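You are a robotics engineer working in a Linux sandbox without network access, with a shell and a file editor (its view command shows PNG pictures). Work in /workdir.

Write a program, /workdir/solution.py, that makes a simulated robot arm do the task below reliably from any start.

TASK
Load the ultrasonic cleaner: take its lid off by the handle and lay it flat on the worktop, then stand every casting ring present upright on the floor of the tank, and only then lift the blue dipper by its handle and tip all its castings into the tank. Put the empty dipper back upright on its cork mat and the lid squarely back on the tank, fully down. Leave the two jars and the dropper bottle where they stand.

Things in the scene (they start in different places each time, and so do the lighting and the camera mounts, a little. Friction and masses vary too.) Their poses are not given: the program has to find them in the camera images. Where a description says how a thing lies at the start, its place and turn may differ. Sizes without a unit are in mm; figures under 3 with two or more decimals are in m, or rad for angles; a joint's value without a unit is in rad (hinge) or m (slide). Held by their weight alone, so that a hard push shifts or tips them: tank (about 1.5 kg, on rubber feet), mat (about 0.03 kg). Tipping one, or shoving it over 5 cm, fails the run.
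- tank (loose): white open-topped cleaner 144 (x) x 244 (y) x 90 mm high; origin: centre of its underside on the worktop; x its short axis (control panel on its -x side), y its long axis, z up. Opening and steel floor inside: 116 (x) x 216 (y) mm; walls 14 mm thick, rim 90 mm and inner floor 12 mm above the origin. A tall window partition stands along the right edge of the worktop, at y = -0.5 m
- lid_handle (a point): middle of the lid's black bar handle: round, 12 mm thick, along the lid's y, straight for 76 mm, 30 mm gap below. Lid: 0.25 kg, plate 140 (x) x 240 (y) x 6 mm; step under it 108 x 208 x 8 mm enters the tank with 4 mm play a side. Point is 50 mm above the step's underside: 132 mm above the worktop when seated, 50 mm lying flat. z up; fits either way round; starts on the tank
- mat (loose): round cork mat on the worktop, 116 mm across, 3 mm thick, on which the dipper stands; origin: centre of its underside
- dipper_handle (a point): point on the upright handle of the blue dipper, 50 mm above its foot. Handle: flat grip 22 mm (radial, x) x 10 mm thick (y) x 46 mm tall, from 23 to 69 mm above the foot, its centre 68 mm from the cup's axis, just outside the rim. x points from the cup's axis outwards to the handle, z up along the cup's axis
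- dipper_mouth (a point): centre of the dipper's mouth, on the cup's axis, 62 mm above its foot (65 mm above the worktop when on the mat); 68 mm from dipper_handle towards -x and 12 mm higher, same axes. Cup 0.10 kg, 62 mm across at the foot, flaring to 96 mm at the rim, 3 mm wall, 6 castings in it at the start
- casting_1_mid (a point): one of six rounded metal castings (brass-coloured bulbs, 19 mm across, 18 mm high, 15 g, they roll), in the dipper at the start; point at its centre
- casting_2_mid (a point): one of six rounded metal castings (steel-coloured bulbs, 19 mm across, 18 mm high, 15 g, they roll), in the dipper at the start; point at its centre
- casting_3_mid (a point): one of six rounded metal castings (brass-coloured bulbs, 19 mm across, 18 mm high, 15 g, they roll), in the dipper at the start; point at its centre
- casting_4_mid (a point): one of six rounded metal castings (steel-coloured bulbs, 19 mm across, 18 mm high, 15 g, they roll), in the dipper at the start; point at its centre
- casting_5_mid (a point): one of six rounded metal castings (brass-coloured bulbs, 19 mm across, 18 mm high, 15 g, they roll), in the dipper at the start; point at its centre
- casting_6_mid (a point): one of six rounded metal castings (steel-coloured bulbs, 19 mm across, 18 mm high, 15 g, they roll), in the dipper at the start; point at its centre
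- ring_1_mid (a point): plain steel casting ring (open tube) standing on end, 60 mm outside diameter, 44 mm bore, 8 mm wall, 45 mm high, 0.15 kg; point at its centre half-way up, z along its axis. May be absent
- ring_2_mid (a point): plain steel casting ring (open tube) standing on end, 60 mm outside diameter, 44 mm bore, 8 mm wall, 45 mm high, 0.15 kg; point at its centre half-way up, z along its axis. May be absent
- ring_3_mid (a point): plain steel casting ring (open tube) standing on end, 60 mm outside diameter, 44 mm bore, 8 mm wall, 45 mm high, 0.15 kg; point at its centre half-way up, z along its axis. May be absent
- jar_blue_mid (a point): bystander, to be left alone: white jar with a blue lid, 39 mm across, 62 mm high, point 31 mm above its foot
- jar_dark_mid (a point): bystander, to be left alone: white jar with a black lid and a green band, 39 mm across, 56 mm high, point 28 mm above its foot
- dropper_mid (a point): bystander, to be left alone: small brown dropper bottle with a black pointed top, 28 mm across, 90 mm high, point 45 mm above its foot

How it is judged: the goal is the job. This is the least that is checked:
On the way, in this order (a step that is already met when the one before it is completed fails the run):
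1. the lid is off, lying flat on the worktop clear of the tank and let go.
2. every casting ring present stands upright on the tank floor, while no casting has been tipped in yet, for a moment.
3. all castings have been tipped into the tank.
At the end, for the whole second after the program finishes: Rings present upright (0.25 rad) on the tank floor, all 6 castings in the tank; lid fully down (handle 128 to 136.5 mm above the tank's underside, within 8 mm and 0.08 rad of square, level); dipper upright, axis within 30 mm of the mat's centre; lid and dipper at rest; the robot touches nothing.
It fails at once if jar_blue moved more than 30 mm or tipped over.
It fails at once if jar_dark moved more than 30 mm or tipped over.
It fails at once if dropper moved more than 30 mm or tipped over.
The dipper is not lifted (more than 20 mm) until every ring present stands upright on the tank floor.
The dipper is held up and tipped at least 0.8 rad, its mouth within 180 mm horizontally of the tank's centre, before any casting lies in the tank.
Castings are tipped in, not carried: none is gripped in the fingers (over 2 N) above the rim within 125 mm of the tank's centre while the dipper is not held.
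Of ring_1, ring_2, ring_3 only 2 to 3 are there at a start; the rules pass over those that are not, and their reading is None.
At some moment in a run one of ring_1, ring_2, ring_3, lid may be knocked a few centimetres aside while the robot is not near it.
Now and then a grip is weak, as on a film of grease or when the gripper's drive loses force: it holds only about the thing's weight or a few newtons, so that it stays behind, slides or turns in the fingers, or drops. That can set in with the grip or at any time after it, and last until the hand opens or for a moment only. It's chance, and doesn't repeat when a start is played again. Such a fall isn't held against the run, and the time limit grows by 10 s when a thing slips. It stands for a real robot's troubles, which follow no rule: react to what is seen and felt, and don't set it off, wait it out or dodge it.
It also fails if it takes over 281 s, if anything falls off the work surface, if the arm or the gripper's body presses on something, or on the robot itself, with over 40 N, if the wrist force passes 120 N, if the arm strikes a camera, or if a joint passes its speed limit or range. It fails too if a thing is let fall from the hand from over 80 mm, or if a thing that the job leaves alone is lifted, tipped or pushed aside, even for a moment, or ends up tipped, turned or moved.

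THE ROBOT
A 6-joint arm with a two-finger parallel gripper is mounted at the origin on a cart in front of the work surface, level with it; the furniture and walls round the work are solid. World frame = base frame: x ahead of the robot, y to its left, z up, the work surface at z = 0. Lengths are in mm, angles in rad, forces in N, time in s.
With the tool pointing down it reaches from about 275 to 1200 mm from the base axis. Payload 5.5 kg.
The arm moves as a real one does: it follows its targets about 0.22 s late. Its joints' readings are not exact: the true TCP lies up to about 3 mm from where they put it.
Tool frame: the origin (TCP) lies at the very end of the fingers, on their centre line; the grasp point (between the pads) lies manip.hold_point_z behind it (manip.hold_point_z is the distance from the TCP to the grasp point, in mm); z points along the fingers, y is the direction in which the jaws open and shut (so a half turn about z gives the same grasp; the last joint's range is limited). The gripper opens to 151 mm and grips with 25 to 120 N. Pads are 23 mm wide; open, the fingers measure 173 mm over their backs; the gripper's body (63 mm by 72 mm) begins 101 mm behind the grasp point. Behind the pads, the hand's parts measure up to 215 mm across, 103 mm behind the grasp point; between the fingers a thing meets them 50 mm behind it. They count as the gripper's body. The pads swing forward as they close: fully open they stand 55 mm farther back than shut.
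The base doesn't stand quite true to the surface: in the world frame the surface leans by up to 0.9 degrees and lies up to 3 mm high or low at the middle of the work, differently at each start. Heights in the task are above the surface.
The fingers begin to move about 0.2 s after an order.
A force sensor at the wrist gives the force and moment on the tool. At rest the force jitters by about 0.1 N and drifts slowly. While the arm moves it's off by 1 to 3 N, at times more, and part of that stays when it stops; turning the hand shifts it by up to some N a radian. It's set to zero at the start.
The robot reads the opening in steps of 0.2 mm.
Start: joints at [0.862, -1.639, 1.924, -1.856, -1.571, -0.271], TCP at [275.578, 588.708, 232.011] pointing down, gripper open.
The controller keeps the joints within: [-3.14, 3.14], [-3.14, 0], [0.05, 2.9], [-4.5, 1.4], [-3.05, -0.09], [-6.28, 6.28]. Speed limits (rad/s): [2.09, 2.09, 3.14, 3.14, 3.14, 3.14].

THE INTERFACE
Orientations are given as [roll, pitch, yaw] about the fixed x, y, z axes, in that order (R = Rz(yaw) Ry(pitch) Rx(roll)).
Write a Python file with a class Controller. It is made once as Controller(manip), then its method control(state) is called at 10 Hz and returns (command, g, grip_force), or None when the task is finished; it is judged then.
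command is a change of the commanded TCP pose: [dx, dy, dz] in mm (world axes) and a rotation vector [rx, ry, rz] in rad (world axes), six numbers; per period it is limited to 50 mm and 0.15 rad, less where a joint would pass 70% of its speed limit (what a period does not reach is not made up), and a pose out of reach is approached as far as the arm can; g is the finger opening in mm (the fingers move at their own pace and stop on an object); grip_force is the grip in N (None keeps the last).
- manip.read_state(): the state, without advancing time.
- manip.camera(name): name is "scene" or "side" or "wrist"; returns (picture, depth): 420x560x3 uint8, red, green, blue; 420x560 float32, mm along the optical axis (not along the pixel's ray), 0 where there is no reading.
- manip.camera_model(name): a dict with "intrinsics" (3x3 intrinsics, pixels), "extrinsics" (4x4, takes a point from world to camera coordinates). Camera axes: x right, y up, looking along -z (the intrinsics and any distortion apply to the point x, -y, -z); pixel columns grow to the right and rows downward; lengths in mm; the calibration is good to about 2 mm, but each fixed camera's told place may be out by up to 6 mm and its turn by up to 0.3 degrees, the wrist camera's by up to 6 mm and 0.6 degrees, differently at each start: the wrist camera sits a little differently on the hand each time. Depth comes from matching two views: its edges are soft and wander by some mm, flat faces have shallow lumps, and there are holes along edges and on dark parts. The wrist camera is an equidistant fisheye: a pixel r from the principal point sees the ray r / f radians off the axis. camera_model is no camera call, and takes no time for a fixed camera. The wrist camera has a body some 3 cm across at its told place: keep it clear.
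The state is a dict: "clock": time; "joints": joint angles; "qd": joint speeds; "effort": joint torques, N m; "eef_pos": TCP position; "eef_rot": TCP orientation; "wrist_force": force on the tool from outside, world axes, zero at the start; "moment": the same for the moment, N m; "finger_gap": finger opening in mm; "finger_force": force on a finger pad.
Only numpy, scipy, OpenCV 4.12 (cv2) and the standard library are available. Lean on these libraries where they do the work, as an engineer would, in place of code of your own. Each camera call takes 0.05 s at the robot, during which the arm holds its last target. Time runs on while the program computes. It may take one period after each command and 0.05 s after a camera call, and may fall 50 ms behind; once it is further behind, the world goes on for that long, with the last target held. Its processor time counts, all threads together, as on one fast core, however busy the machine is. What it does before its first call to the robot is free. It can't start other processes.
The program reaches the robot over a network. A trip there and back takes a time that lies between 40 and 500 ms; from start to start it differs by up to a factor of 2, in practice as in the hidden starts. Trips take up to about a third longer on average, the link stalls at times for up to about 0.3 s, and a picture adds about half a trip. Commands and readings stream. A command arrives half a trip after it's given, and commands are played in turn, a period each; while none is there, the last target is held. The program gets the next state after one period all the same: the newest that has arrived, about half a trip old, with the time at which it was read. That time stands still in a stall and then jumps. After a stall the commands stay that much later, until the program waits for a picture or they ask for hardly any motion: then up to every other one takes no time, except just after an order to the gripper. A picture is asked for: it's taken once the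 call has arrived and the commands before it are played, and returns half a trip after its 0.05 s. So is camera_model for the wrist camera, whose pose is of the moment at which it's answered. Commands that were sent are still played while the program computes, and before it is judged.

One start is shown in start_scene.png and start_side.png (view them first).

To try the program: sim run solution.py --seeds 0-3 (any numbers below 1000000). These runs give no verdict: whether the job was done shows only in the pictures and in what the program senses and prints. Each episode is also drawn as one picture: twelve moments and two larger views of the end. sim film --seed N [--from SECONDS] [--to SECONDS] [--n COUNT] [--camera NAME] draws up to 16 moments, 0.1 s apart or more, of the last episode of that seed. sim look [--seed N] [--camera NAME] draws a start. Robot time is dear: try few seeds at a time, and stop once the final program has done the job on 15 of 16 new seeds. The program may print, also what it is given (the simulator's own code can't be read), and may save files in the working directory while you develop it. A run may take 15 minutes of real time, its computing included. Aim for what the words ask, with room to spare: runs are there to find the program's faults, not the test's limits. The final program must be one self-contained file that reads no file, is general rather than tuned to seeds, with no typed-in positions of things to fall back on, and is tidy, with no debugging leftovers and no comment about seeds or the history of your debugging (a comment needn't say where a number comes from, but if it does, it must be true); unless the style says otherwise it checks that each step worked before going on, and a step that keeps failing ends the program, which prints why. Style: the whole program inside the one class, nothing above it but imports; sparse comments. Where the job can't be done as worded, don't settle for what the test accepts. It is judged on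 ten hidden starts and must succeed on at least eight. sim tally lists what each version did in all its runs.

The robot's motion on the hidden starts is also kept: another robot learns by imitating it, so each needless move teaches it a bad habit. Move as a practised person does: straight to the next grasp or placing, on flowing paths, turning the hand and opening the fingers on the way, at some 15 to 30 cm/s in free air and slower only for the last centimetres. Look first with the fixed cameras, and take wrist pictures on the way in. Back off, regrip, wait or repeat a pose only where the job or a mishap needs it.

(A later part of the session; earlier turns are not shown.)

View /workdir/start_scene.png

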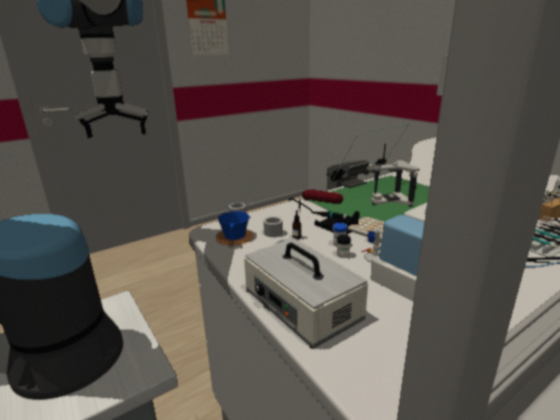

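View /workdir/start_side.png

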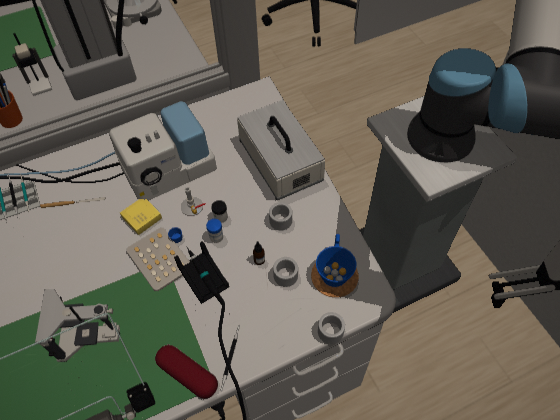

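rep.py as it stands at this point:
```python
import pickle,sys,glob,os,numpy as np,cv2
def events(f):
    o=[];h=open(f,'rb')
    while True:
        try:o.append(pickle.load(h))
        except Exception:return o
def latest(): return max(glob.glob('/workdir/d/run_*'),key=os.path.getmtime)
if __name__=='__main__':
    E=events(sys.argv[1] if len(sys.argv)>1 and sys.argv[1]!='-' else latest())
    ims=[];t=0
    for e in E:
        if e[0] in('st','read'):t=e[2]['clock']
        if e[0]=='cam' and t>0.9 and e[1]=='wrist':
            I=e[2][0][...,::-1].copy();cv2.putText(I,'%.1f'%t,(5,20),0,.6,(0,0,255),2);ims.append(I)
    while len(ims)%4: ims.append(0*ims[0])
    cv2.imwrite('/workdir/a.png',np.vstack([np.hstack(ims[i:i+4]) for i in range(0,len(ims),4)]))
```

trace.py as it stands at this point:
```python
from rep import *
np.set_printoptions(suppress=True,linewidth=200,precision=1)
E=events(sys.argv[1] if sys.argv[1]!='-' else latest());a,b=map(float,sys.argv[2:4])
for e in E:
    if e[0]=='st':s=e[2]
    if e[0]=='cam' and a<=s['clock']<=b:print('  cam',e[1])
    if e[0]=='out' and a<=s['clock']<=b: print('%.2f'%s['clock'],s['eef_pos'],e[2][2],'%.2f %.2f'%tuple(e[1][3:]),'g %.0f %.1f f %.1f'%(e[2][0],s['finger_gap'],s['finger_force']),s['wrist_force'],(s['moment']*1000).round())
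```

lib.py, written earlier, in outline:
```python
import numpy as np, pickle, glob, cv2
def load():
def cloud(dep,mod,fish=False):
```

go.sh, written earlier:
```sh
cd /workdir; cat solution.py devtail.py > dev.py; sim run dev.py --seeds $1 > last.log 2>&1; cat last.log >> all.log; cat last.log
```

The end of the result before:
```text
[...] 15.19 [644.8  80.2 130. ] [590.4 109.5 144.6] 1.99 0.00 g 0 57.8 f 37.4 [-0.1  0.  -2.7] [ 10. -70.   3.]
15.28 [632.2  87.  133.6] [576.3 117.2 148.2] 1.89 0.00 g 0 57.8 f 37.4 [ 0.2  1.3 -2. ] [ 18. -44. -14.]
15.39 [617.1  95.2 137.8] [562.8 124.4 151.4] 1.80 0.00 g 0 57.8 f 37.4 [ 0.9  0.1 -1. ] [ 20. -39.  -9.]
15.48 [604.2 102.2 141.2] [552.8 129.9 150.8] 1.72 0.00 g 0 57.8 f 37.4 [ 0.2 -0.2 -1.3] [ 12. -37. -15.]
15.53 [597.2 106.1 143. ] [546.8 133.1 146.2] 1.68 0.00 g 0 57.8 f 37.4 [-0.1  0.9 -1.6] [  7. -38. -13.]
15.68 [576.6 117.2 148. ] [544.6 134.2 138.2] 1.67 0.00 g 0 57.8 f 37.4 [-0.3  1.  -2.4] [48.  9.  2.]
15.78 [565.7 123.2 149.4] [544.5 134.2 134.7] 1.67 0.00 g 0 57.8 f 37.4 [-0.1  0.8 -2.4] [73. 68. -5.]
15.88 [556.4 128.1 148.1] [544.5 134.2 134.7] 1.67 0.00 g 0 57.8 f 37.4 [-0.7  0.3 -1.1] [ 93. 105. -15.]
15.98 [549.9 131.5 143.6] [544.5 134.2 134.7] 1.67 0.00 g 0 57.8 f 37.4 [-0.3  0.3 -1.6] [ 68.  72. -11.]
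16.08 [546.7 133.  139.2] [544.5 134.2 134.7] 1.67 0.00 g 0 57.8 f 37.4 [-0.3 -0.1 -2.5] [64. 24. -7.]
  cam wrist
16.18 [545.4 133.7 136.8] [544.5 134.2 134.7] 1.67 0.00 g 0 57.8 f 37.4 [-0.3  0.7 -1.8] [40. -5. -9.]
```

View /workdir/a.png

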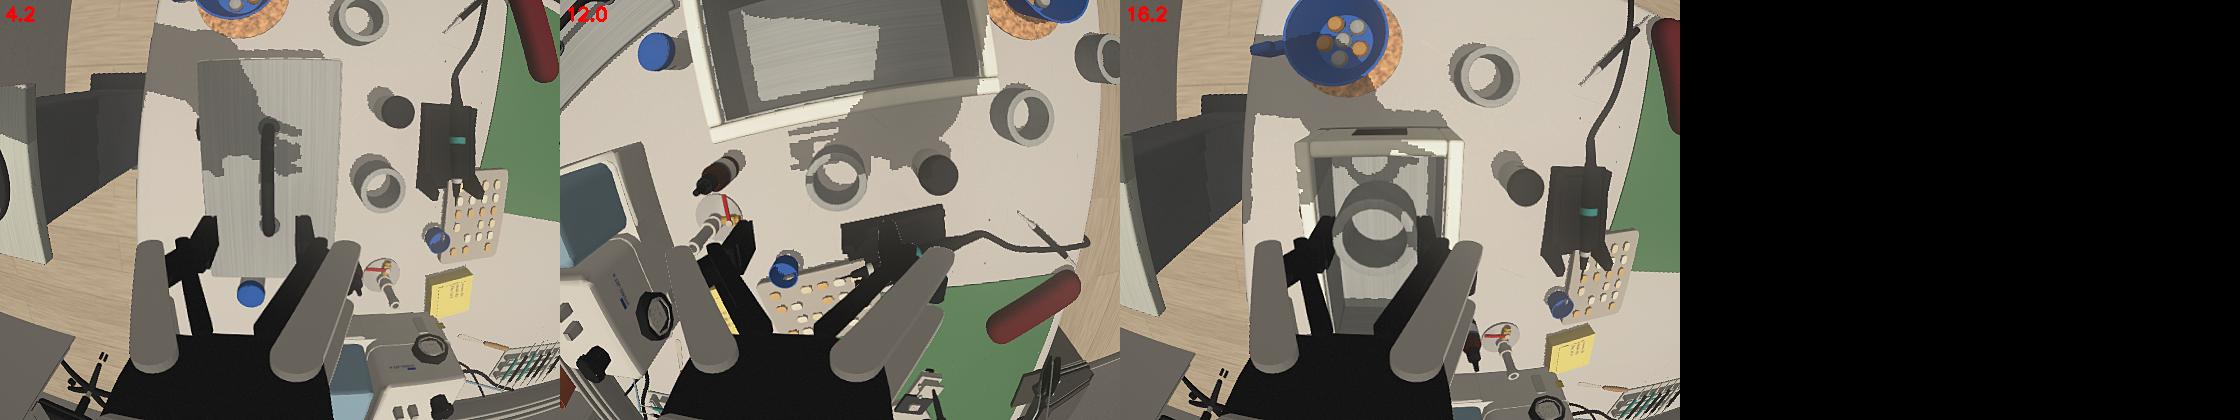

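```bash
cd /workdir; cat > off2.py <<'E'
from rep import *
import solution
np.set_printoptions(suppress=True,linewidth=150,precision=2)
DR=[]
class C(solution.Controller):
    def dbg(s,*a,draw=None):
        if a[0]!='ring?':print('   ',*[np.round(x,2) if not isinstance(x,str) and x is not None else x for x in a])
        if draw:
            I=cv2.resize(draw[0].rgb[...,::-1],None,fx=3,fy=3,interpolation=cv2.INTER_CUBIC)
            for p in draw[1]: cv2.circle(I,tuple((p*3+1).round().astype(int)),1,(0,0,255),-1)
            c=(draw[1].mean(0)*3).astype(int);I=cv2.getRectSubPix(I,(660,760),(float(c[0]),float(c[1])));DR.append(I)
class M:
    hold_point_z=18.
    def __init__(s,E):s.E=E
    def camera(s,n):return [e[2] for e in s.E if e[:2]==('cam',n)][0]
    def camera_model(s,n):return [e[2] for e in s.E if e[:2]==('mod',n)][0]
def setup(f):
    E=events(f);c=C(M(E));c.state=E[0][2];c.survey();V=[]
    for i,e in enumerate(E):
        if e[0]=='cam' and e[1]=='wrist' and E[i+1][0]=='read':
            c.state=E[i+1][2];v=c.make_view('wrist',*e[2]);v.t=c.state['clock'];v.state=c.state;V.append(v)
    return c,V
def hv(v): return cv2.applyColorMap(np.clip(v.cloud[...,2]*2+10,0,255).astype(np.uint8),cv2.COLORMAP_TURBO)*v.seen[...,None].astype(np.uint8)
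def show(n=3):
    while len(DR)%n: DR.append(0*DR[0])
    cv2.imwrite('/workdir/b.png',np.vstack([np.hstack(DR[i:i+n]) for i in range(0,len(DR),n)]))
E
cat > t.py <<'E'
from off2 import *
c,V=setup(latest())
l=c.find_lid(V[0],c.lid);c.tank=l-[0,0,82,0]
for v in V[1:]:
    c.find_tank(v); c.refine(v,c.tank*[1,1,0,1],*c.along(c.rectangle(58,108,90),24))
show();cv2.imwrite('a.png',np.hstack([hv(v) for v in V]))
E
python3 t.py
```

View /workdir/a.png

View /workdir/b.png

```text
    tank 9.14 [545.05  59.04   0.     0.11]
    dipper 7.5 [481.45 271.45   3.     3.35]
    lid 6.48 [549.05  61.04  82.     0.07]
      refine [0.45 3.56 2.86] 0.56 1.94
    tank 22.51 [543.5   70.61   0.     0.1 ]
      refine [2.48 0.15 0.72] 0.44 1.38
      refine [-0.61  2.08 -0.97] 0.3 1.38
    tank 42.88 [547.5   82.61   0.     0.15]
      refine [-0.78 -1.53  0.09] 0.12 1.2
```

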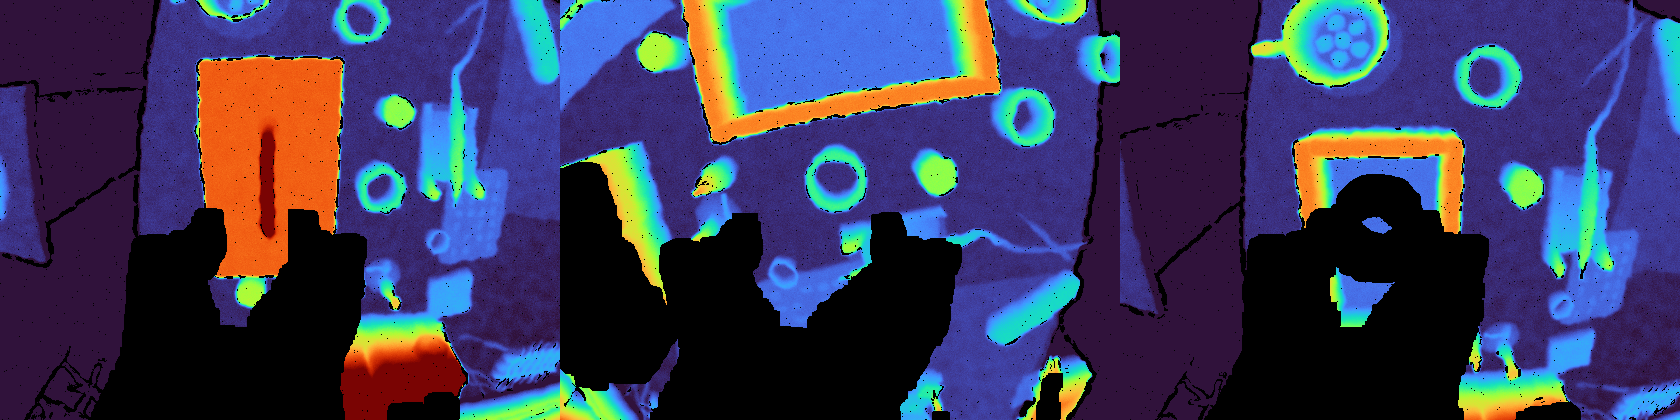

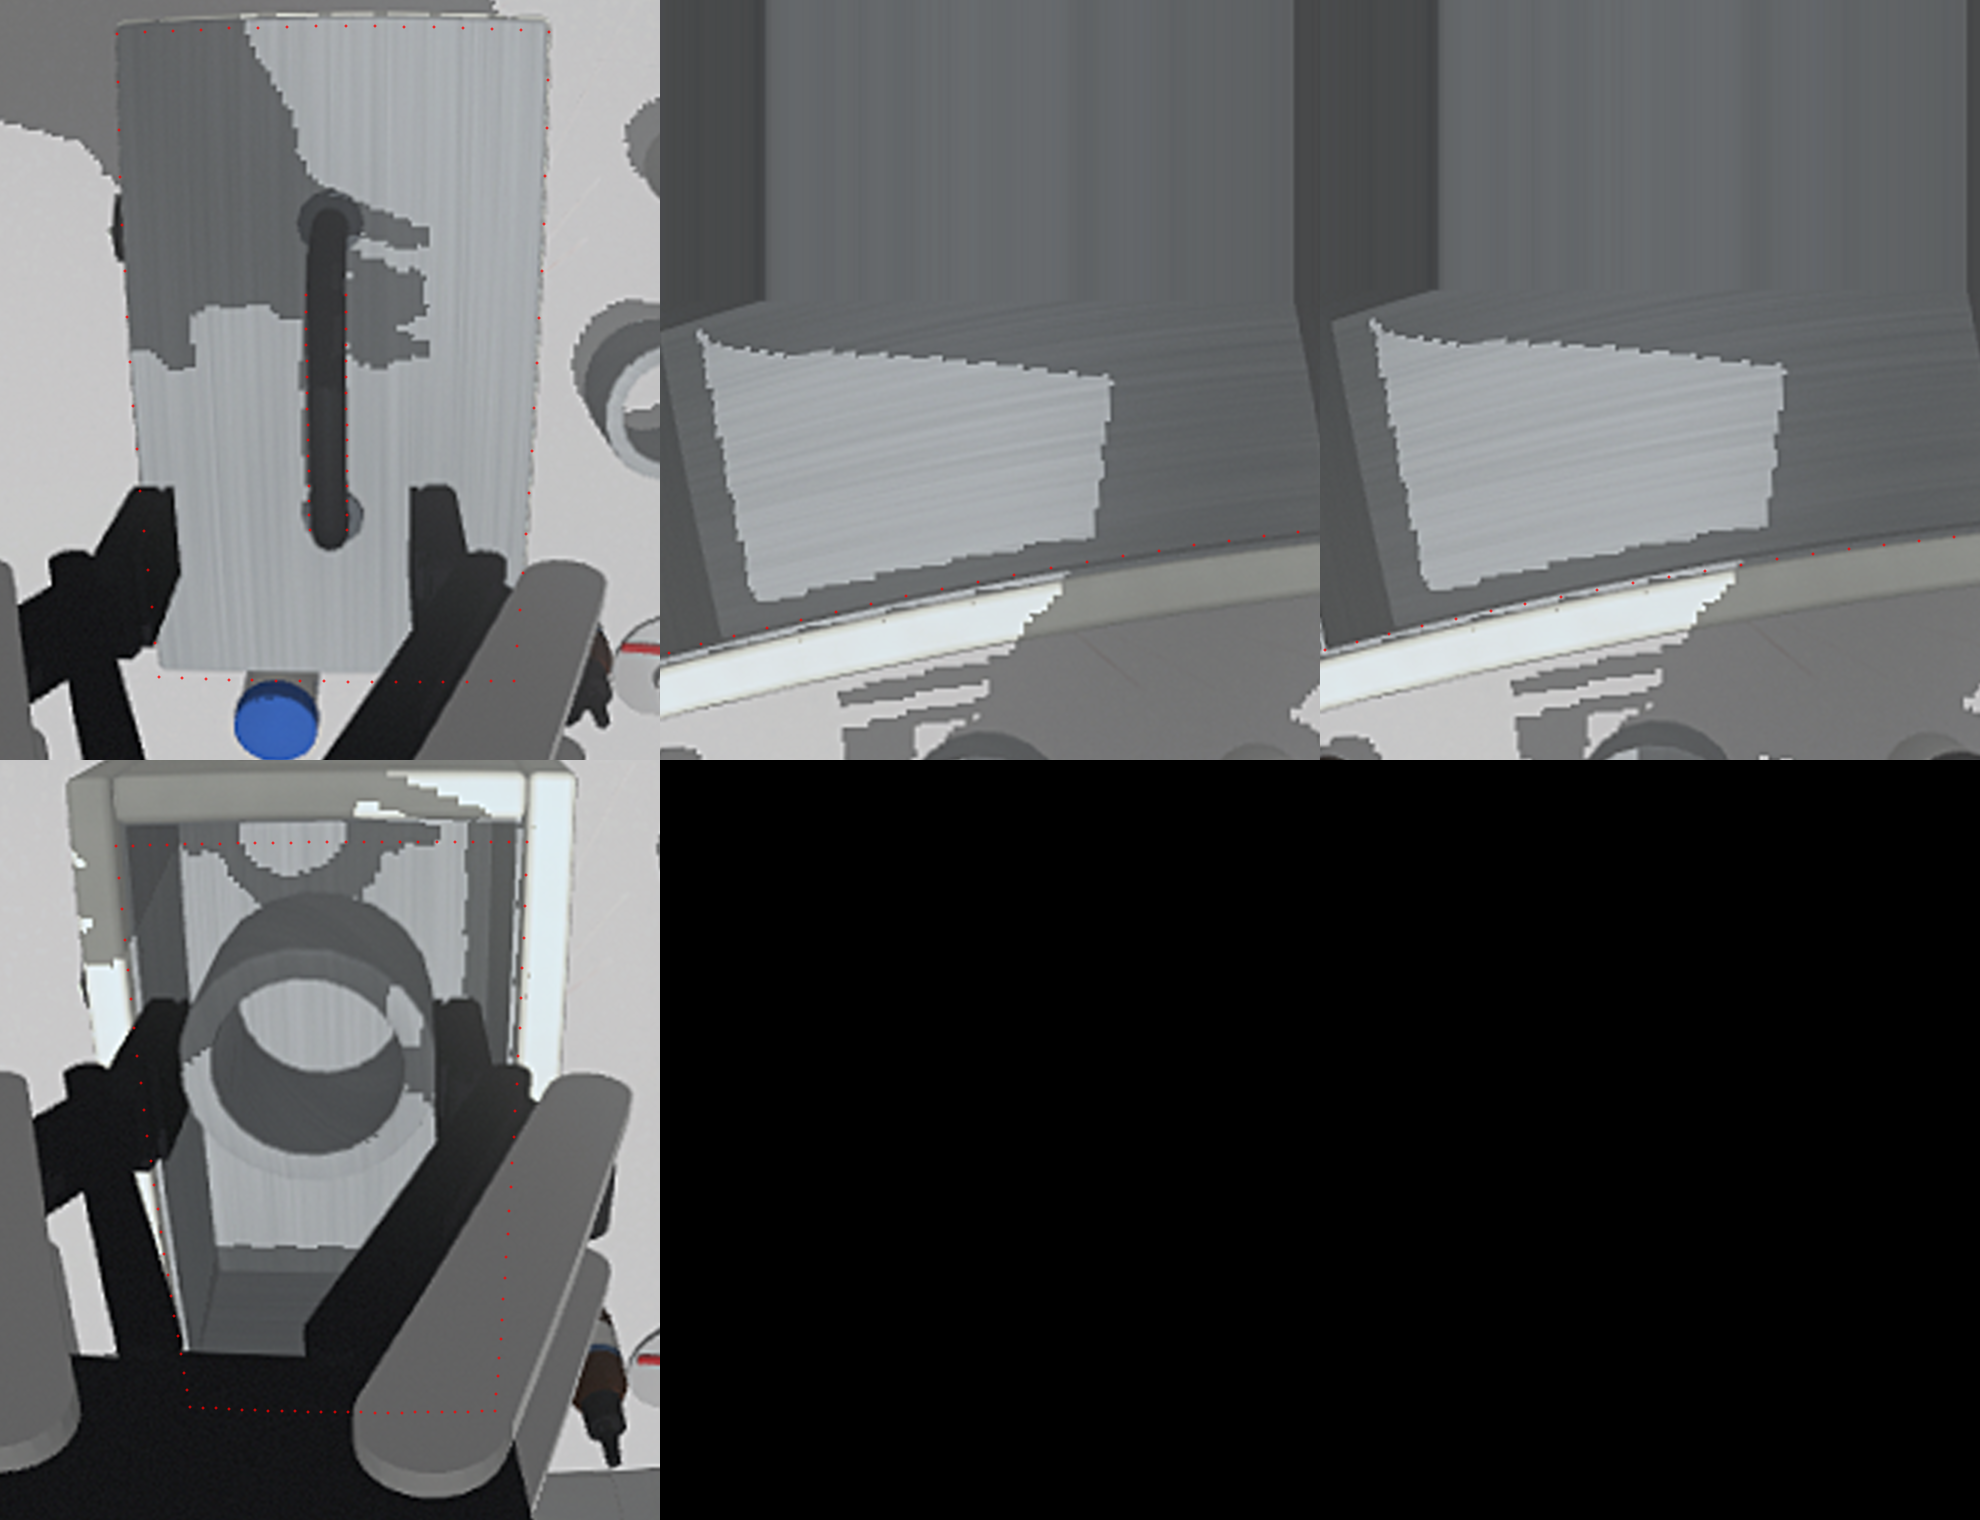

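```bash
cd /workdir; python3 - <<'E'
s=open('solution.py').read()
def rep(a,b):
    global s
    assert s.count(a)==1,(a,s.count(a)); s=s.replace(a,b)
rep("count=1, mask=None, by_colour=False):","count=1, mask=None, by_colour=False,\n              face=None):")
rep("""and the shape's height.
        \"\"\"
        top = guess[2] + size[2]
""","""and the shape's height;
        face is the height of its broadest level face, where that is not its top.
        \"\"\"
        top = guess[2] + (face or size[2])
""")
rep("""        misfits = []
        for turn""","""        spread = ((view.eye[2, 3] - guess[2] - levels) / sight[2]).astype(np.float32)
        misfits = []
        for turn""")
rep("""            local = self.to_local(patch, pose)
            lean = self.to_local(sight[:2] / sight[2], pose)
            solid = shape(local[..., 0] - lean[0] * (size[2] - levels), local[..., 1] - lean[1] * (size[2] - levels),
                          levels)
""","""            local, eye = (self.to_local(xy, pose).astype(np.float32) for xy in (patch, sight[:2]))
            solid = shape(*(eye[k] + (local[..., k] - eye[k]) * spread for k in (0, 1)), levels)
""")
rep("levels = np.linspace(0, size[2], 17)[1:, None, None]","levels = np.linspace(0, size[2], 17, dtype=np.float32)[1:, None, None]")
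rep("np.arange(-4, 5) * 0.1)[0]","np.arange(-4, 5) * 0.1, face=14)[0]")
rep("np.arange(-3, 4) * 0.02)[0]","np.arange(-3, 4) * 0.02, face=14)[0]")
rep("sums[3] > 0.35 *","sums[3] > 0.25 *")
rep("yield from self.hold(3)\n","yield from self.hold(4)\n")
rep("""            if gaps[-1] < width - 5:
                break
            if len(gaps) > 2 and gaps[-1] < width + 5 and""","""            if not self.holding():
                break
            if len(gaps) > 2 and gaps[-1] < width + 5 and""")
rep("> self.width - 5","> max(self.width - 10, 2)")
rep("""            for y in np.arange(70, -74, -1.0):
""","""            for y in np.arange(70, -74, -1.0) if self.rings or len(inside) != 1 else np.arange(-70, 74):
""")
rep("self.to_world([0, -50], self.tank), 160","self.to_world([0, -85], self.tank), 165")
open('solution.py','w').write(s)
E
python3 t.py; sh go.sh 1; python3 rep.py
```

View /workdir/a.png

```text
    tank 8.83 [545.05  63.04   0.     0.11]
    dipper 8.49 [484.45 274.45   3.     3.35]
    lid 3.6 [549.05  69.04  82.     0.09]
      refine [ 0.09 -0.57  1.18] 0.66 1.94
    tank 7.93 [549.14  70.47   0.     0.1 ]
      refine [0.44 0.62 0.21] 0.47 1.38
      refine [-0.73  2.33 -1.24] 0.35 1.38
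    tank 7.88 [547.14  68.47   0.     0.1 ]
      refine [ 0.33  0.58 -0.84] 0.3 1.2
      refine [-1.32  0.56 -0.7 ] 0.29 1.2
seed 1: stopped at 38.55 s: the arm or the gripper's body pressed on something with over 40 N (arm forearm on pier_c0) (38.55 s, 1.85 s of it while the program computed)
  peaks (forces smoothed over 0.04 s; joint_speed as a share of its limit): {'wrist_N': 14.0, 'joint_speed': 0.42}
  printed:
      0.0 tank 8.83 [545.05  63.04   0.     0.11]
      0.0 dipper 8.49 [484.45 274.45   3.     3.35]
    LOG /workdir/d/run_414119_19742.pkl
      4.8 lid 3.52 [549.05  69.04  82.     0.09]
      4.8   refine [-0.18 -0.13  1.09] 0.65 1.94
      12.8 ring 5.0 5.23 [688.75  54.74   0.     0.  ]
      12.8   refine [ 0.49 -0.04  0.  ] 0.94 1.41
      12.8 ring 15.97 17.38 [762.25 129.74   0.     0.  ]
      17.3 tank 7.81 [548.87  68.92   0.     0.1 ]
      17.3   refine [-1.21  0.49 -0.39] 0.36 1.5
      17.3 ring 16.63 16.32 [504.16 144.41  12.     0.  ]
      20.8 ring 6.41 4.93 [633.75 256.24   0.     0.  ]
      20.8   refine [-0.38  0.59 -0.  ] 0.91 1.2
      24.8 tank 13.33 [547.66  67.41   0.     0.09]
      24.8   refine [-1.8   0.54 -2.71] 0.36 1.72
      24.8 ring 7.85 5.75 [542.86 139.95  12.     0.  ]
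      24.8   refine [-0.87 -0.83  0.  ] 0.72 1.72
      29.0 ring 5.45 5.1 [557.75 378.74   0.     0.  ]
      29.0   refine [ 0.55 -0.26  0.01] 0.94 0.42
      33.5 tank 14.19 [549.86  65.95   0.     0.09]
      33.5   refine [-0.04  0.97  0.76] 0.46 1.7
      33.5 ring 5.25 5.3 [546.82  69.91  12.     0.  ]
      33.5   refine [-0.33  0.16  0.  ] 0.83 1.7
      33.5 ring 10.34 6.96 [542.32 138.91  12.     0.  ]
      33.5   refine [0.82 0.06 0.01] 0.8 1.7
      36.7 tank 15.45 [549.82  68.91   0.     0.1 ]
      36.7   refine [-0.09 -0.23  0.06] 0.57 1.97
      36.7 ring 6.39 5.64 [546.72  70.18  12.     0.  ]
      36.7   refine [-0.05  0.16  0.  ] 0.75 1.97
      36.7 ring 8.17 5.76 [543.72 139.18  12.     0.  ]
      36.7   refine [-0.82  0.29 -0.  ] 0.84 1.97
      36.7 ring 10.17 6.62 [557.22   2.68  12.     0.  ]
      36.7   refine [-0.86 -0.47 -0.  ] 0.81 1.97
    36.7 s: 3 rings stand in the tank
seed 1 drawn, picture: /workdir/pics/film_31_1.png
1 run
```

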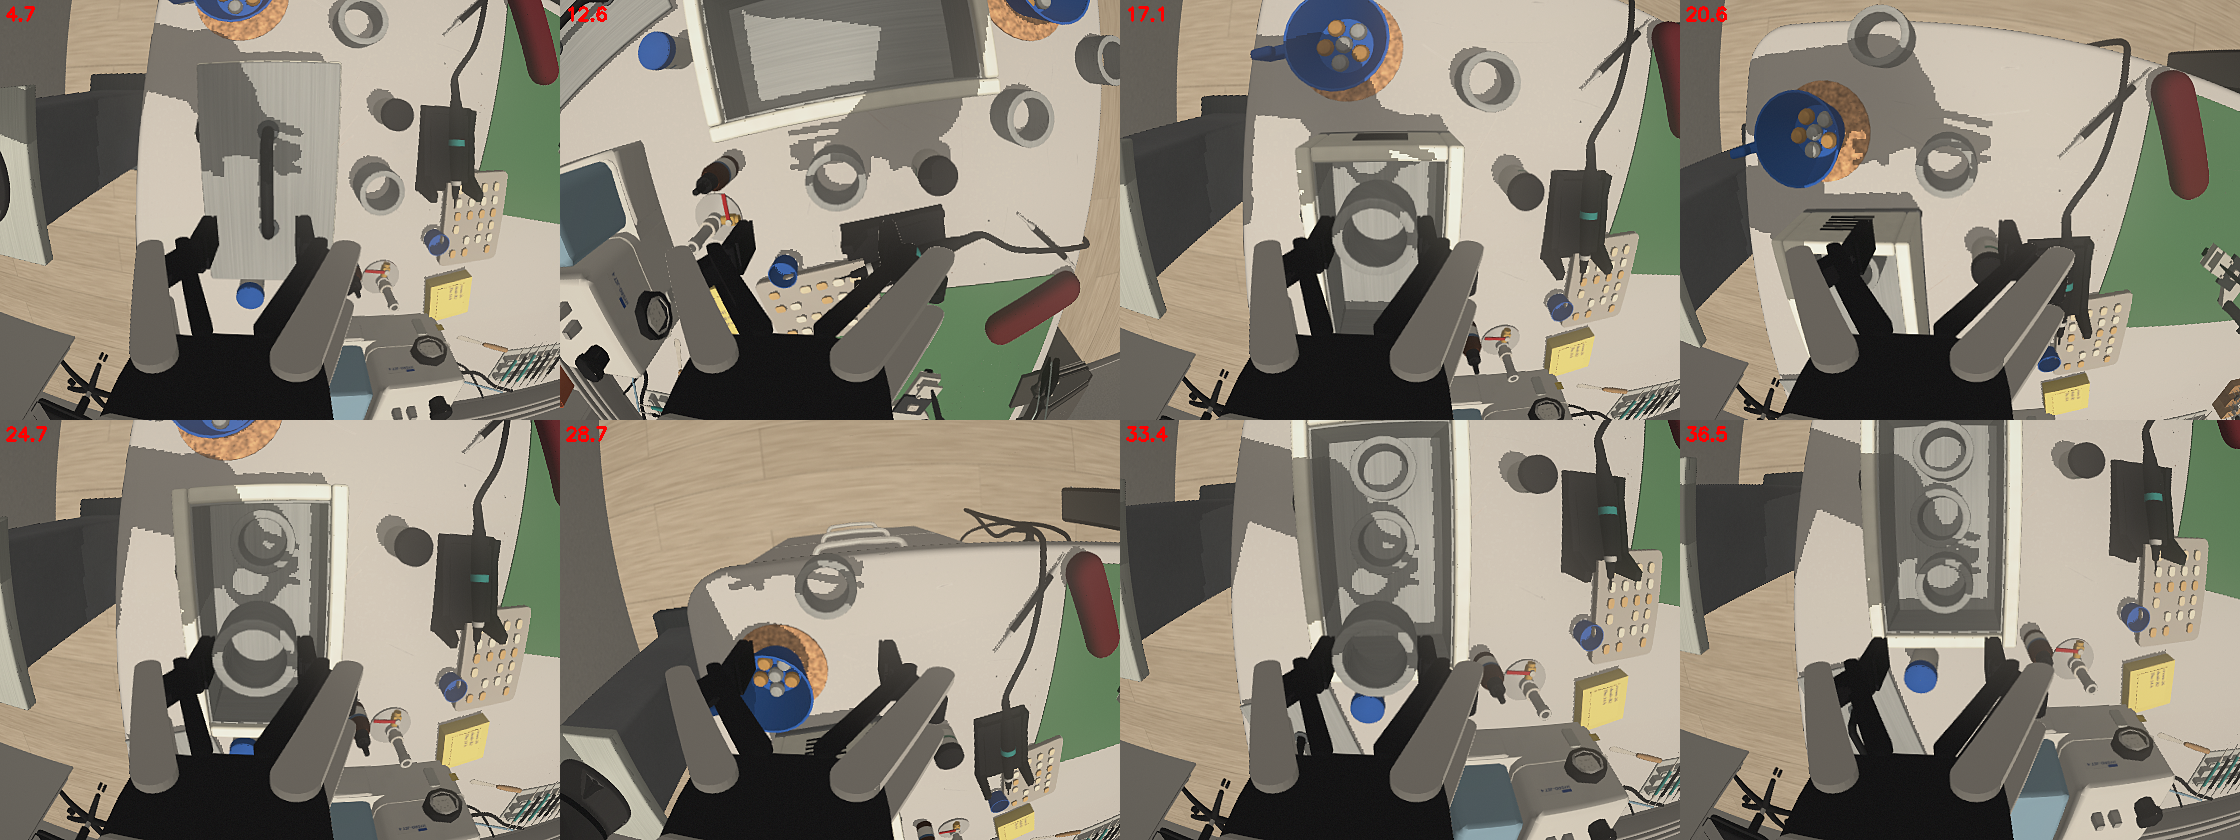

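```bash
cd /workdir; python3 trace.py - 36 39; cat > t.py <<'E'
from off2 import *
E=events(latest());c,V=setup(latest())
for e in E[-30:]:
    if e[0]=='st':print(e[2]['joints'])
    if e[0]=='out':print('   ',c.solve_arm(e[1][None])[0][0])
E
python3 t.py; sim film --seed 1 --from 36.5 --to 38.6 --n 4 --camera scene;sim film --seed 1 --from 36.5 --to 38.6 --n 4 --camera side; sim look --camera x
```

View /workdir/pics/film_31_1.png

```text
36.02 [560.1  -8.3 133.6] [560.4 -17.7 162.8] 1.67 0.00 g 69 68.9 f 0.0 [-0.2 -0.1  0.2] [ -1. -69.  -7.]
36.12 [560.4 -11.8 148.4] [560.4 -17.7 162.8] 1.67 0.00 g 69 68.9 f 0.0 [ 0.2 -0.2  1.2] [  4. -54.  -9.]
36.23 [560.6 -14.6 157.6] [560.4 -17.7 162.8] 1.67 0.00 g 69 68.9 f 0.0 [ 0.2 -0.   0.8] [-31. -61.  -0.]
36.33 [560.6 -16.3 161.1] [560.4 -17.7 162.8] 1.67 0.00 g 69 68.9 f 0.0 [ 0.3 -0.1  0.2] [-13. -55.   1.]
36.42 [560.5 -17.1 162.2] [560.4 -17.7 162.8] 1.67 0.00 g 69 68.9 f 0.0 [ 0.5 -0.   0.1] [  3. -46.   4.]
  cam wrist
36.53 [560.4 -17.5 162.6] [559.1 -15.7 162.5] 1.66 0.00 g 69 68.9 f 0.0 [ 0.2  0.3 -0.1] [ 15. -55.   6.]
36.89 [560.4 -17.7 162.8] [555.5  -9.6 161.6] 1.63 0.01 g 69 68.9 f 0.0 [ 0.2  0.2 -0.1] [ 17. -55.   2.]
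36.98 [560.3 -17.4 162.8] [549.3   0.5 160. ] 1.57 0.02 g 69 68.9 f 0.0 [0.2 0.1 0. ] [-15. -70.  -5.]
37.08 [559.4 -16.  162.6] [540.7  14.7 157.8] 1.50 0.04 g 69 68.9 f 0.0 [ 0.3 -0.1  0.2] [ -41. -101.    2.]
37.17 [557.4 -12.7 162. ] [531.   30.7 155.4] 1.41 0.06 g 69 68.9 f 0.0 [0.6 0.2 0.3] [ -83. -111.   -0.]
37.27 [553.4  -6.  161. ] [521.3  46.7 152.9] 1.33 0.08 g 69 68.9 f 0.0 [ 0.5 -0.4  0.8] [-127. -131.   -6.]
37.38 [546.6   5.2 159.3] [511.6  62.7 150.5] 1.24 0.10 g 69 68.9 f 0.0 [1.1 1.2 0.6] [-147.  -92.   -3.]
37.49 [537.9  19.7 157.2] [501.9  78.7 148. ] 1.15 0.12 g 69 68.9 f 0.0 [1.1 0.3 0.2] [-172.  -67.   -1.]
37.58 [530.5  32.  155.3] [492.2  94.7 145.5] 1.07 0.14 g 69 68.9 f 0.0 [1.3 0.1 0.2] [-196.  -42.    8.]
37.69 [519.6  50.1 152.6] [482.5 110.7 143.1] 0.98 0.16 g 42 68.9 f 0.0 [0.1 0.4 0.3] [-256.    3.    3.]
37.78 [510.8  64.6 150.4] [472.8 126.7 140.6] 0.90 0.18 g 42 68.9 f 0.0 [ 0.2  0.5 -0.4] [-312.   49.   -6.]
37.88 [502.   79.1 148.2] [463.1 142.7 138.2] 0.81 0.20 g 42 68.9 f 0.0 [ 0.5 -0.7  0.8] [-345.   96.    1.]
37.99 [491.2  96.8 145.5] [453.4 158.7 135.7] 0.73 0.22 g 42 65.3 f 0.0 [-0.3  0.2 -0.9] [-388.  169.    9.]
38.08 [483.3 110.1 143.5] [443.8 174.7 133.2] 0.64 0.24 g 42 50.7 f 0.0 [-1.  -0.1 -1.2] [-441.  200.   -6.]
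38.18 [474.2 125.2 141.2] [434.1 190.6 130.8] 0.55 0.26 g 42 42.0 f 0.0 [ 0.7  0.1 -0.7] [-448.  281.   -6.]
38.28 [464.8 140.8 138.8] [424.4 206.6 128.3] 0.47 0.28 g 42 42.0 f 0.0 [ 1.2 -0.6 -0.3] [-450.  370.    8.]
38.39 [454.5 158.  136.1] [414.7 222.6 125.9] 0.38 0.30 g 42 42.0 f 0.0 [-0.1 -0.2  0.3] [-463.  467.  -21.]
38.48 [445.7 172.6 133.7] [406.1 236.8 123.7] 0.31 0.32 g 42 42.0 f 0.0 [ 0.5 -0.   0.3] [-465.  538.   -8.]
    tank 8.83 [545.05  63.04   0.     0.11]
    dipper 8.49 [484.45 274.45   3.     3.35]
[-0.34 -1.75  2.15 -1.95 -1.57 -2.  ]
    [-0.33 -1.8   2.19 -1.95 -1.53 -1.83]
[-0.34 -1.75  2.15 -1.95 -1.57 -1.99]
    [-0.32 -1.82  2.21 -1.95 -1.51 -1.74]
[-0.34 -1.76  2.16 -1.95 -1.56 -1.95]
    [-0.32 -1.85  2.24 -1.95 -1.49 -1.64]
[-0.33 -1.77  2.17 -1.95 -1.55 -1.88]
    [-0.31 -1.87  2.26 -1.96 -1.47 -1.55]
[-0.33 -1.79  2.19 -1.95 -1.53 -1.8 ]
    [-0.3  -1.9   2.29 -1.97 -1.45 -1.45]
[-0.32 -1.81  2.21 -1.95 -1.51 -1.72]
    [-0.28 -1.93  2.32 -1.99 -1.43 -1.35]
[-0.31 -1.84  2.23 -1.95 -1.49 -1.62]
    [-0.27 -1.97  2.35 -2.   -1.42 -1.25]
[-0.3  -1.86  2.26 -1.96 -1.47 -1.53]
    [-0.25 -2.    2.38 -2.03 -1.41 -1.14]
[-0.29 -1.89  2.28 -1.97 -1.46 -1.44]
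    [-0.23 -2.03  2.41 -2.05 -1.4  -1.03]
[-0.28 -1.92  2.31 -1.99 -1.44 -1.33]
    [-0.2  -2.07  2.44 -2.08 -1.4  -0.91]
[-0.26 -1.95  2.34 -2.   -1.42 -1.25]
    [-0.16 -2.1   2.47 -2.11 -1.4  -0.78]
[-0.24 -1.98  2.37 -2.02 -1.41 -1.14]
    [-0.11 -2.12  2.5  -2.15 -1.41 -0.65]
[-0.22 -2.01  2.4  -2.05 -1.41 -1.04]
    [-0.05 -2.14  2.52 -2.2  -1.43 -0.51]
[-0.19 -2.05  2.43 -2.08 -1.4  -0.91]
    [ 0.01 -2.15  2.54 -2.24 -1.46 -0.35]
[-0.15 -2.07  2.46 -2.11 -1.41 -0.79]
    [ 0.09 -2.15  2.56 -2.29 -1.5  -0.21]
picture: /workdir/pics/part_0_1.png
picture: /workdir/pics/part_1_1.png
refused: cameras: scene, side, wrist
```

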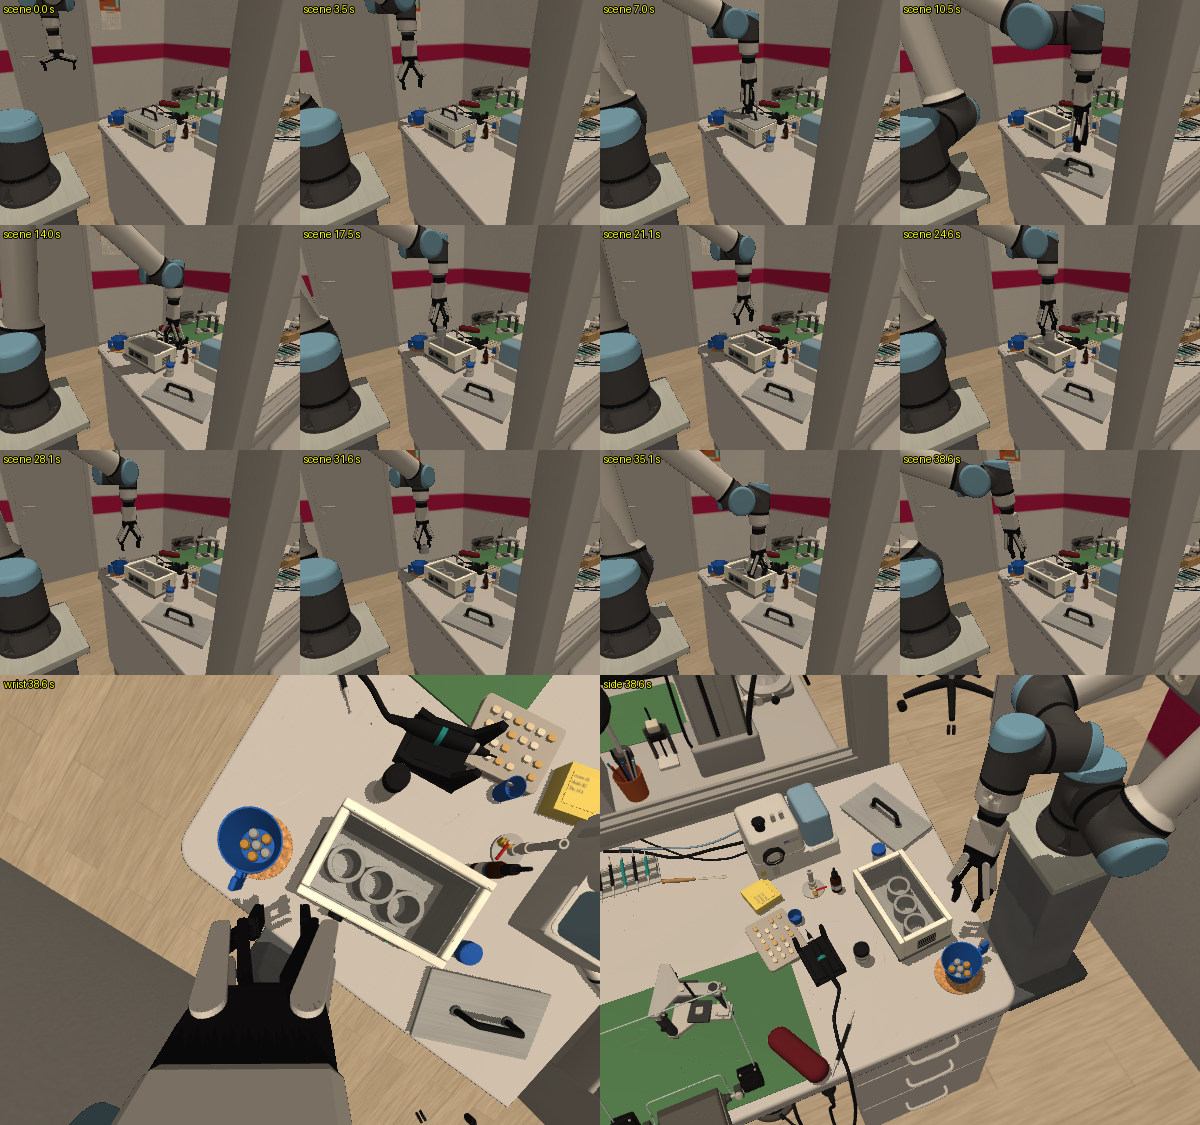

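```bash
cd /workdir; cat > t.py <<'E'
from off2 import *
import lib
D=lib.load();o=[]
for d in D[:3]:
    I=np.full((700,600,3),255,np.uint8)
    for a in range(0,700,50): I[a]=220
    for a in range(0,600,50): I[:,a]=220
    I[350]=0;I[:,400]=0
    for n,col in (('side',(255,0,0)),('scene',(0,160,0)),('wrist',(0,0,255))):
        (im,dep),_,mod=d[n];P=lib.cloud(dep,mod,n=='wrist')[dep>0];P=P[(P[:,2]>-500)&(P[:,2]<1200)]
        r=(350-P[:,0]/2).astype(int);c=(400-P[:,1]/4).astype(int);k=(r>=0)&(r<700)&(c>=0)&(c<600);I[r[k],c[k]]=col
        Q=P[P[:,0]<-250]
        for y in range(-400,1300,200):
            q=Q[abs(Q[:,1]-y)<50]
            if len(q)>30 and d is D[0]:print(n,y,np.median(q[:,0]).round(),q[:,2].min().round(),q[:,2].max().round())
    o.append(I)
cv2.imwrite('a.png',np.hstack(o))
E
python3 t.py
```

View /workdir/a.png

```text
side 0 -367.0 -500.0 -170.0
side 200 -369.0 -500.0 -212.0
wrist 200 -367.0 -500.0 90.0
wrist 400 -364.0 -500.0 254.0
wrist 600 -366.0 -500.0 110.0
wrist 800 -367.0 -500.0 -77.0
wrist 1000 -367.0 -500.0 -211.0
wrist 1200 -365.0 -500.0 -309.0
```

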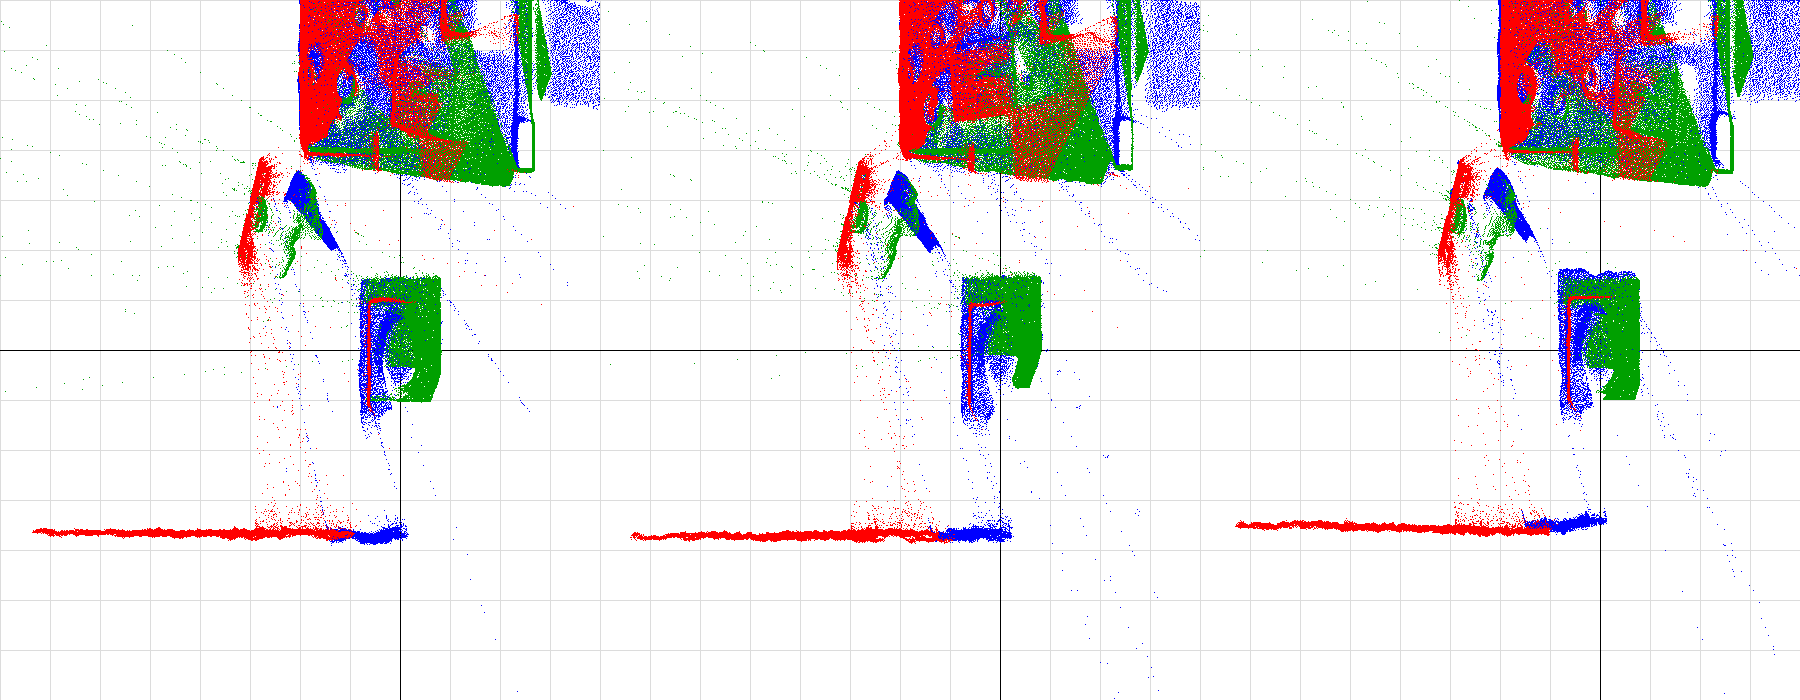

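```bash
cd /workdir; cat > t.py <<'E'
from lib import *
import solution
np.set_printoptions(suppress=True,linewidth=150,precision=2)
class M:
    hold_point_z=18.
    def __init__(s,d):s.d=d
    def camera(s,n):return s.d[n][0]
    def camera_model(s,n):return s.d[n][2]
CS=[]
for i,d in enumerate(load()):
    c=solution.Controller(M(d));c.state=d['st'];c.survey()
    def el(p):
        q=c.solve_arm(np.atleast_2d(p))[0][0];x=612.7*np.cos(q[1])*np.cos(q[0]);return round(min(x+20*np.sin(q[0]),x-235*np.sin(q[0])))
    print(i,c.tank,c.dipper,[el(c.dipper_grasp(c.dipper,l)) for l in (-.1,0,.1,.2,.3,.4)],'up',[el(c.dipper_grasp(c.dipper,l)+[0,0,100,0,0]) for l in (-.3,0)],'lid',el(c.lid_grasp(c.lid)+[0,0,85,0,0]),
      'tank',el(np.array([*c.to_world([0,70],c.tank),150,0,0])),el(np.array([*c.to_world([0,0],c.tank),165,0,0])))
E
python3 t.py
```

```text
0 [504.01 -95.87   0.    -0.14] [529.33 222.58   3.     2.51] [-69, -95, -115, -129, -138, -140] up [-70, -163] lid -169 tank -157 -157
1 [545.95  61.63   0.     0.11] [482.58 272.58   3.     3.35] [-125, -159, -191, -218, -240, -254] up [-109, -228] lid -143 tank -117 -129
2 [ 524.33 -172.5     0.     -0.06] [535.02 310.26   3.     3.35] [-65, -96, -123, -146, -162, -169] up [-52, -163] lid -124 tank -126 -112
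3 [461.45 -78.53   0.    -0.  ] [455.43 210.75   3.     3.14] [-163, -202, -238, -270, -296, -315] up [-142, -269] lid -214 tank -217 -203
4 [457.84 -62.29   0.    -0.09] [475.41 270.17   3.     3.14] [-132, -166, -197, -222, -240, -249] up [-117, -234] lid -223 tank -217 -212
5 [439.39 -68.94   0.    -0.  ] [472.64 278.36   3.     3.77] [-130, -161, -190, -215, -239, -274] up [-123, -230] lid -237 tank -243 -227
6 [425.21 -78.11   0.     0.07] [529.3  299.08   3.     3.98] [-63, -86, -106, -121, -138, -159] up [-67, -154] lid -245 tank -262 -236
7 [425.85   9.8    0.    -0.06] [520.13 229.41   3.     3.35] [-88, -122, -153, -179, -200, -214] up [-74, -191] lid -275 tank -257 -265
8 [ 466.04 -109.24    0.      0.06] [439.87 296.63   3.     3.14] [-164, -198, -227, -251, -267, -273] up [-149, -264] lid -197 tank -210 -187
9 [533.56   0.53   0.     0.09] [419.99 271.87   3.     3.98] [-186, -216, -245, -278, -323, -367] up [-182, -283] lid -158 tank -143 -145
10 [523.82 -78.52   0.    -0.1 ] [451.45 216.45   3.     3.98] [-154, -185, -226, -265, -301, -330] up [-159, -252] lid -156 tank -141 -143
11 [439.45 -98.     0.    -0.06] [455.08 311.85   3.     3.98] [-138, -166, -191, -213, -231, -264] up [-136, -234] lid -224 tank -232 -214
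12 [502.43  36.71   0.     0.2 ] [413.59 301.61   3.     3.77] [-190, -225, -259, -292, -322, -352] up [-176, -291] lid -193 tank -181 -180
13 [478.05 -65.75   0.    -0.07] [520.78 284.77   3.     3.14] [-82, -114, -142, -165, -180, -187] up [-69, -182] lid -203 tank -195 -192
14 [ 508.78 -183.08    0.      0.09] [409.32 233.68   3.     3.14] [-216, -256, -293, -326, -353, -371] up [-192, -320] lid -132 tank -147 -121
15 [436.83 -92.65   0.    -0.13] [444.13 317.55   3.     3.98] [-148, -177, -203, -227, -246, -277] up [-145, -245] lid -228 tank -231 -219
16 [ 498.24 -109.99    0.     -0.06] [437.99 269.11   3.     4.19] [-158, -181, -199, -234, -267, -294] up [-169, -249] lid -169 tank -167 -158
17 [ 517.98 -203.27    0.     -0.  ] [431.38  98.88   3.     2.09] [-194, -200, -208, -218, -220, -215] up [-225, -266] lid -116 tank -126 -105
18 [ 459.84 -157.13    0.     -0.08] [439.5  261.57   3.     2.51] [-160, -182, -198, -207, -210, -207] up [-166, -248] lid -179 tank -191 -169
19 [442.66 -53.19   0.    -0.09] [439.87 299.87   3.     3.35] [-165, -200, -232, -260, -282, -296] up [-148, -267] lid -240 tank -235 -230
20 [476.36 -57.39   0.    -0.02] [475.34 269.38   3.     3.77] [-128, -159, -188, -213, -243, -279] up [-121, -228] lid -207 tank -202 -196
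21 [463.75  28.02   0.    -0.09] [422.7  324.27   3.     3.77] [-173, -207, -239, -269, -296, -320] up [-160, -273] lid -236 tank -205 -225
22 [562.79   6.24   0.     0.02] [ 655.43 -363.35    3.      2.09] [77, 61, 48, 39, 34, 36] up [80, 17] lid -127 tank -103 -114
23 [ 518.96 -162.89    0.     -0.05] [540.67 239.04   3.     2.93] [-65, -96, -123, -145, -159, -165] up [-53, -164] lid -132 tank -135 -120
24 [548.16 -14.97   0.     0.01] [482.31 189.33   3.     3.14] [-132, -170, -205, -236, -262, -280] up [-113, -238] lid -142 tank -122 -128
25 [ 479.96 -199.71    0.     -0.02] [447.58 218.95   3.     3.35] [-172, -211, -248, -283, -314, -343] up [-151, -277] lid -144 tank -160 -134
26 [422.26  69.96   0.     0.04] [441.3  275.51   3.     3.14] [-168, -204, -235, -260, -279, -288] up [-152, -270] lid -283 tank -253 -273
27 [510.37 -17.78   0.    -0.04] [514.74 320.02   3.     2.93] [-80, -108, -131, -149, -160, -164] up [-72, -173] lid -181 tank -161 -169
```

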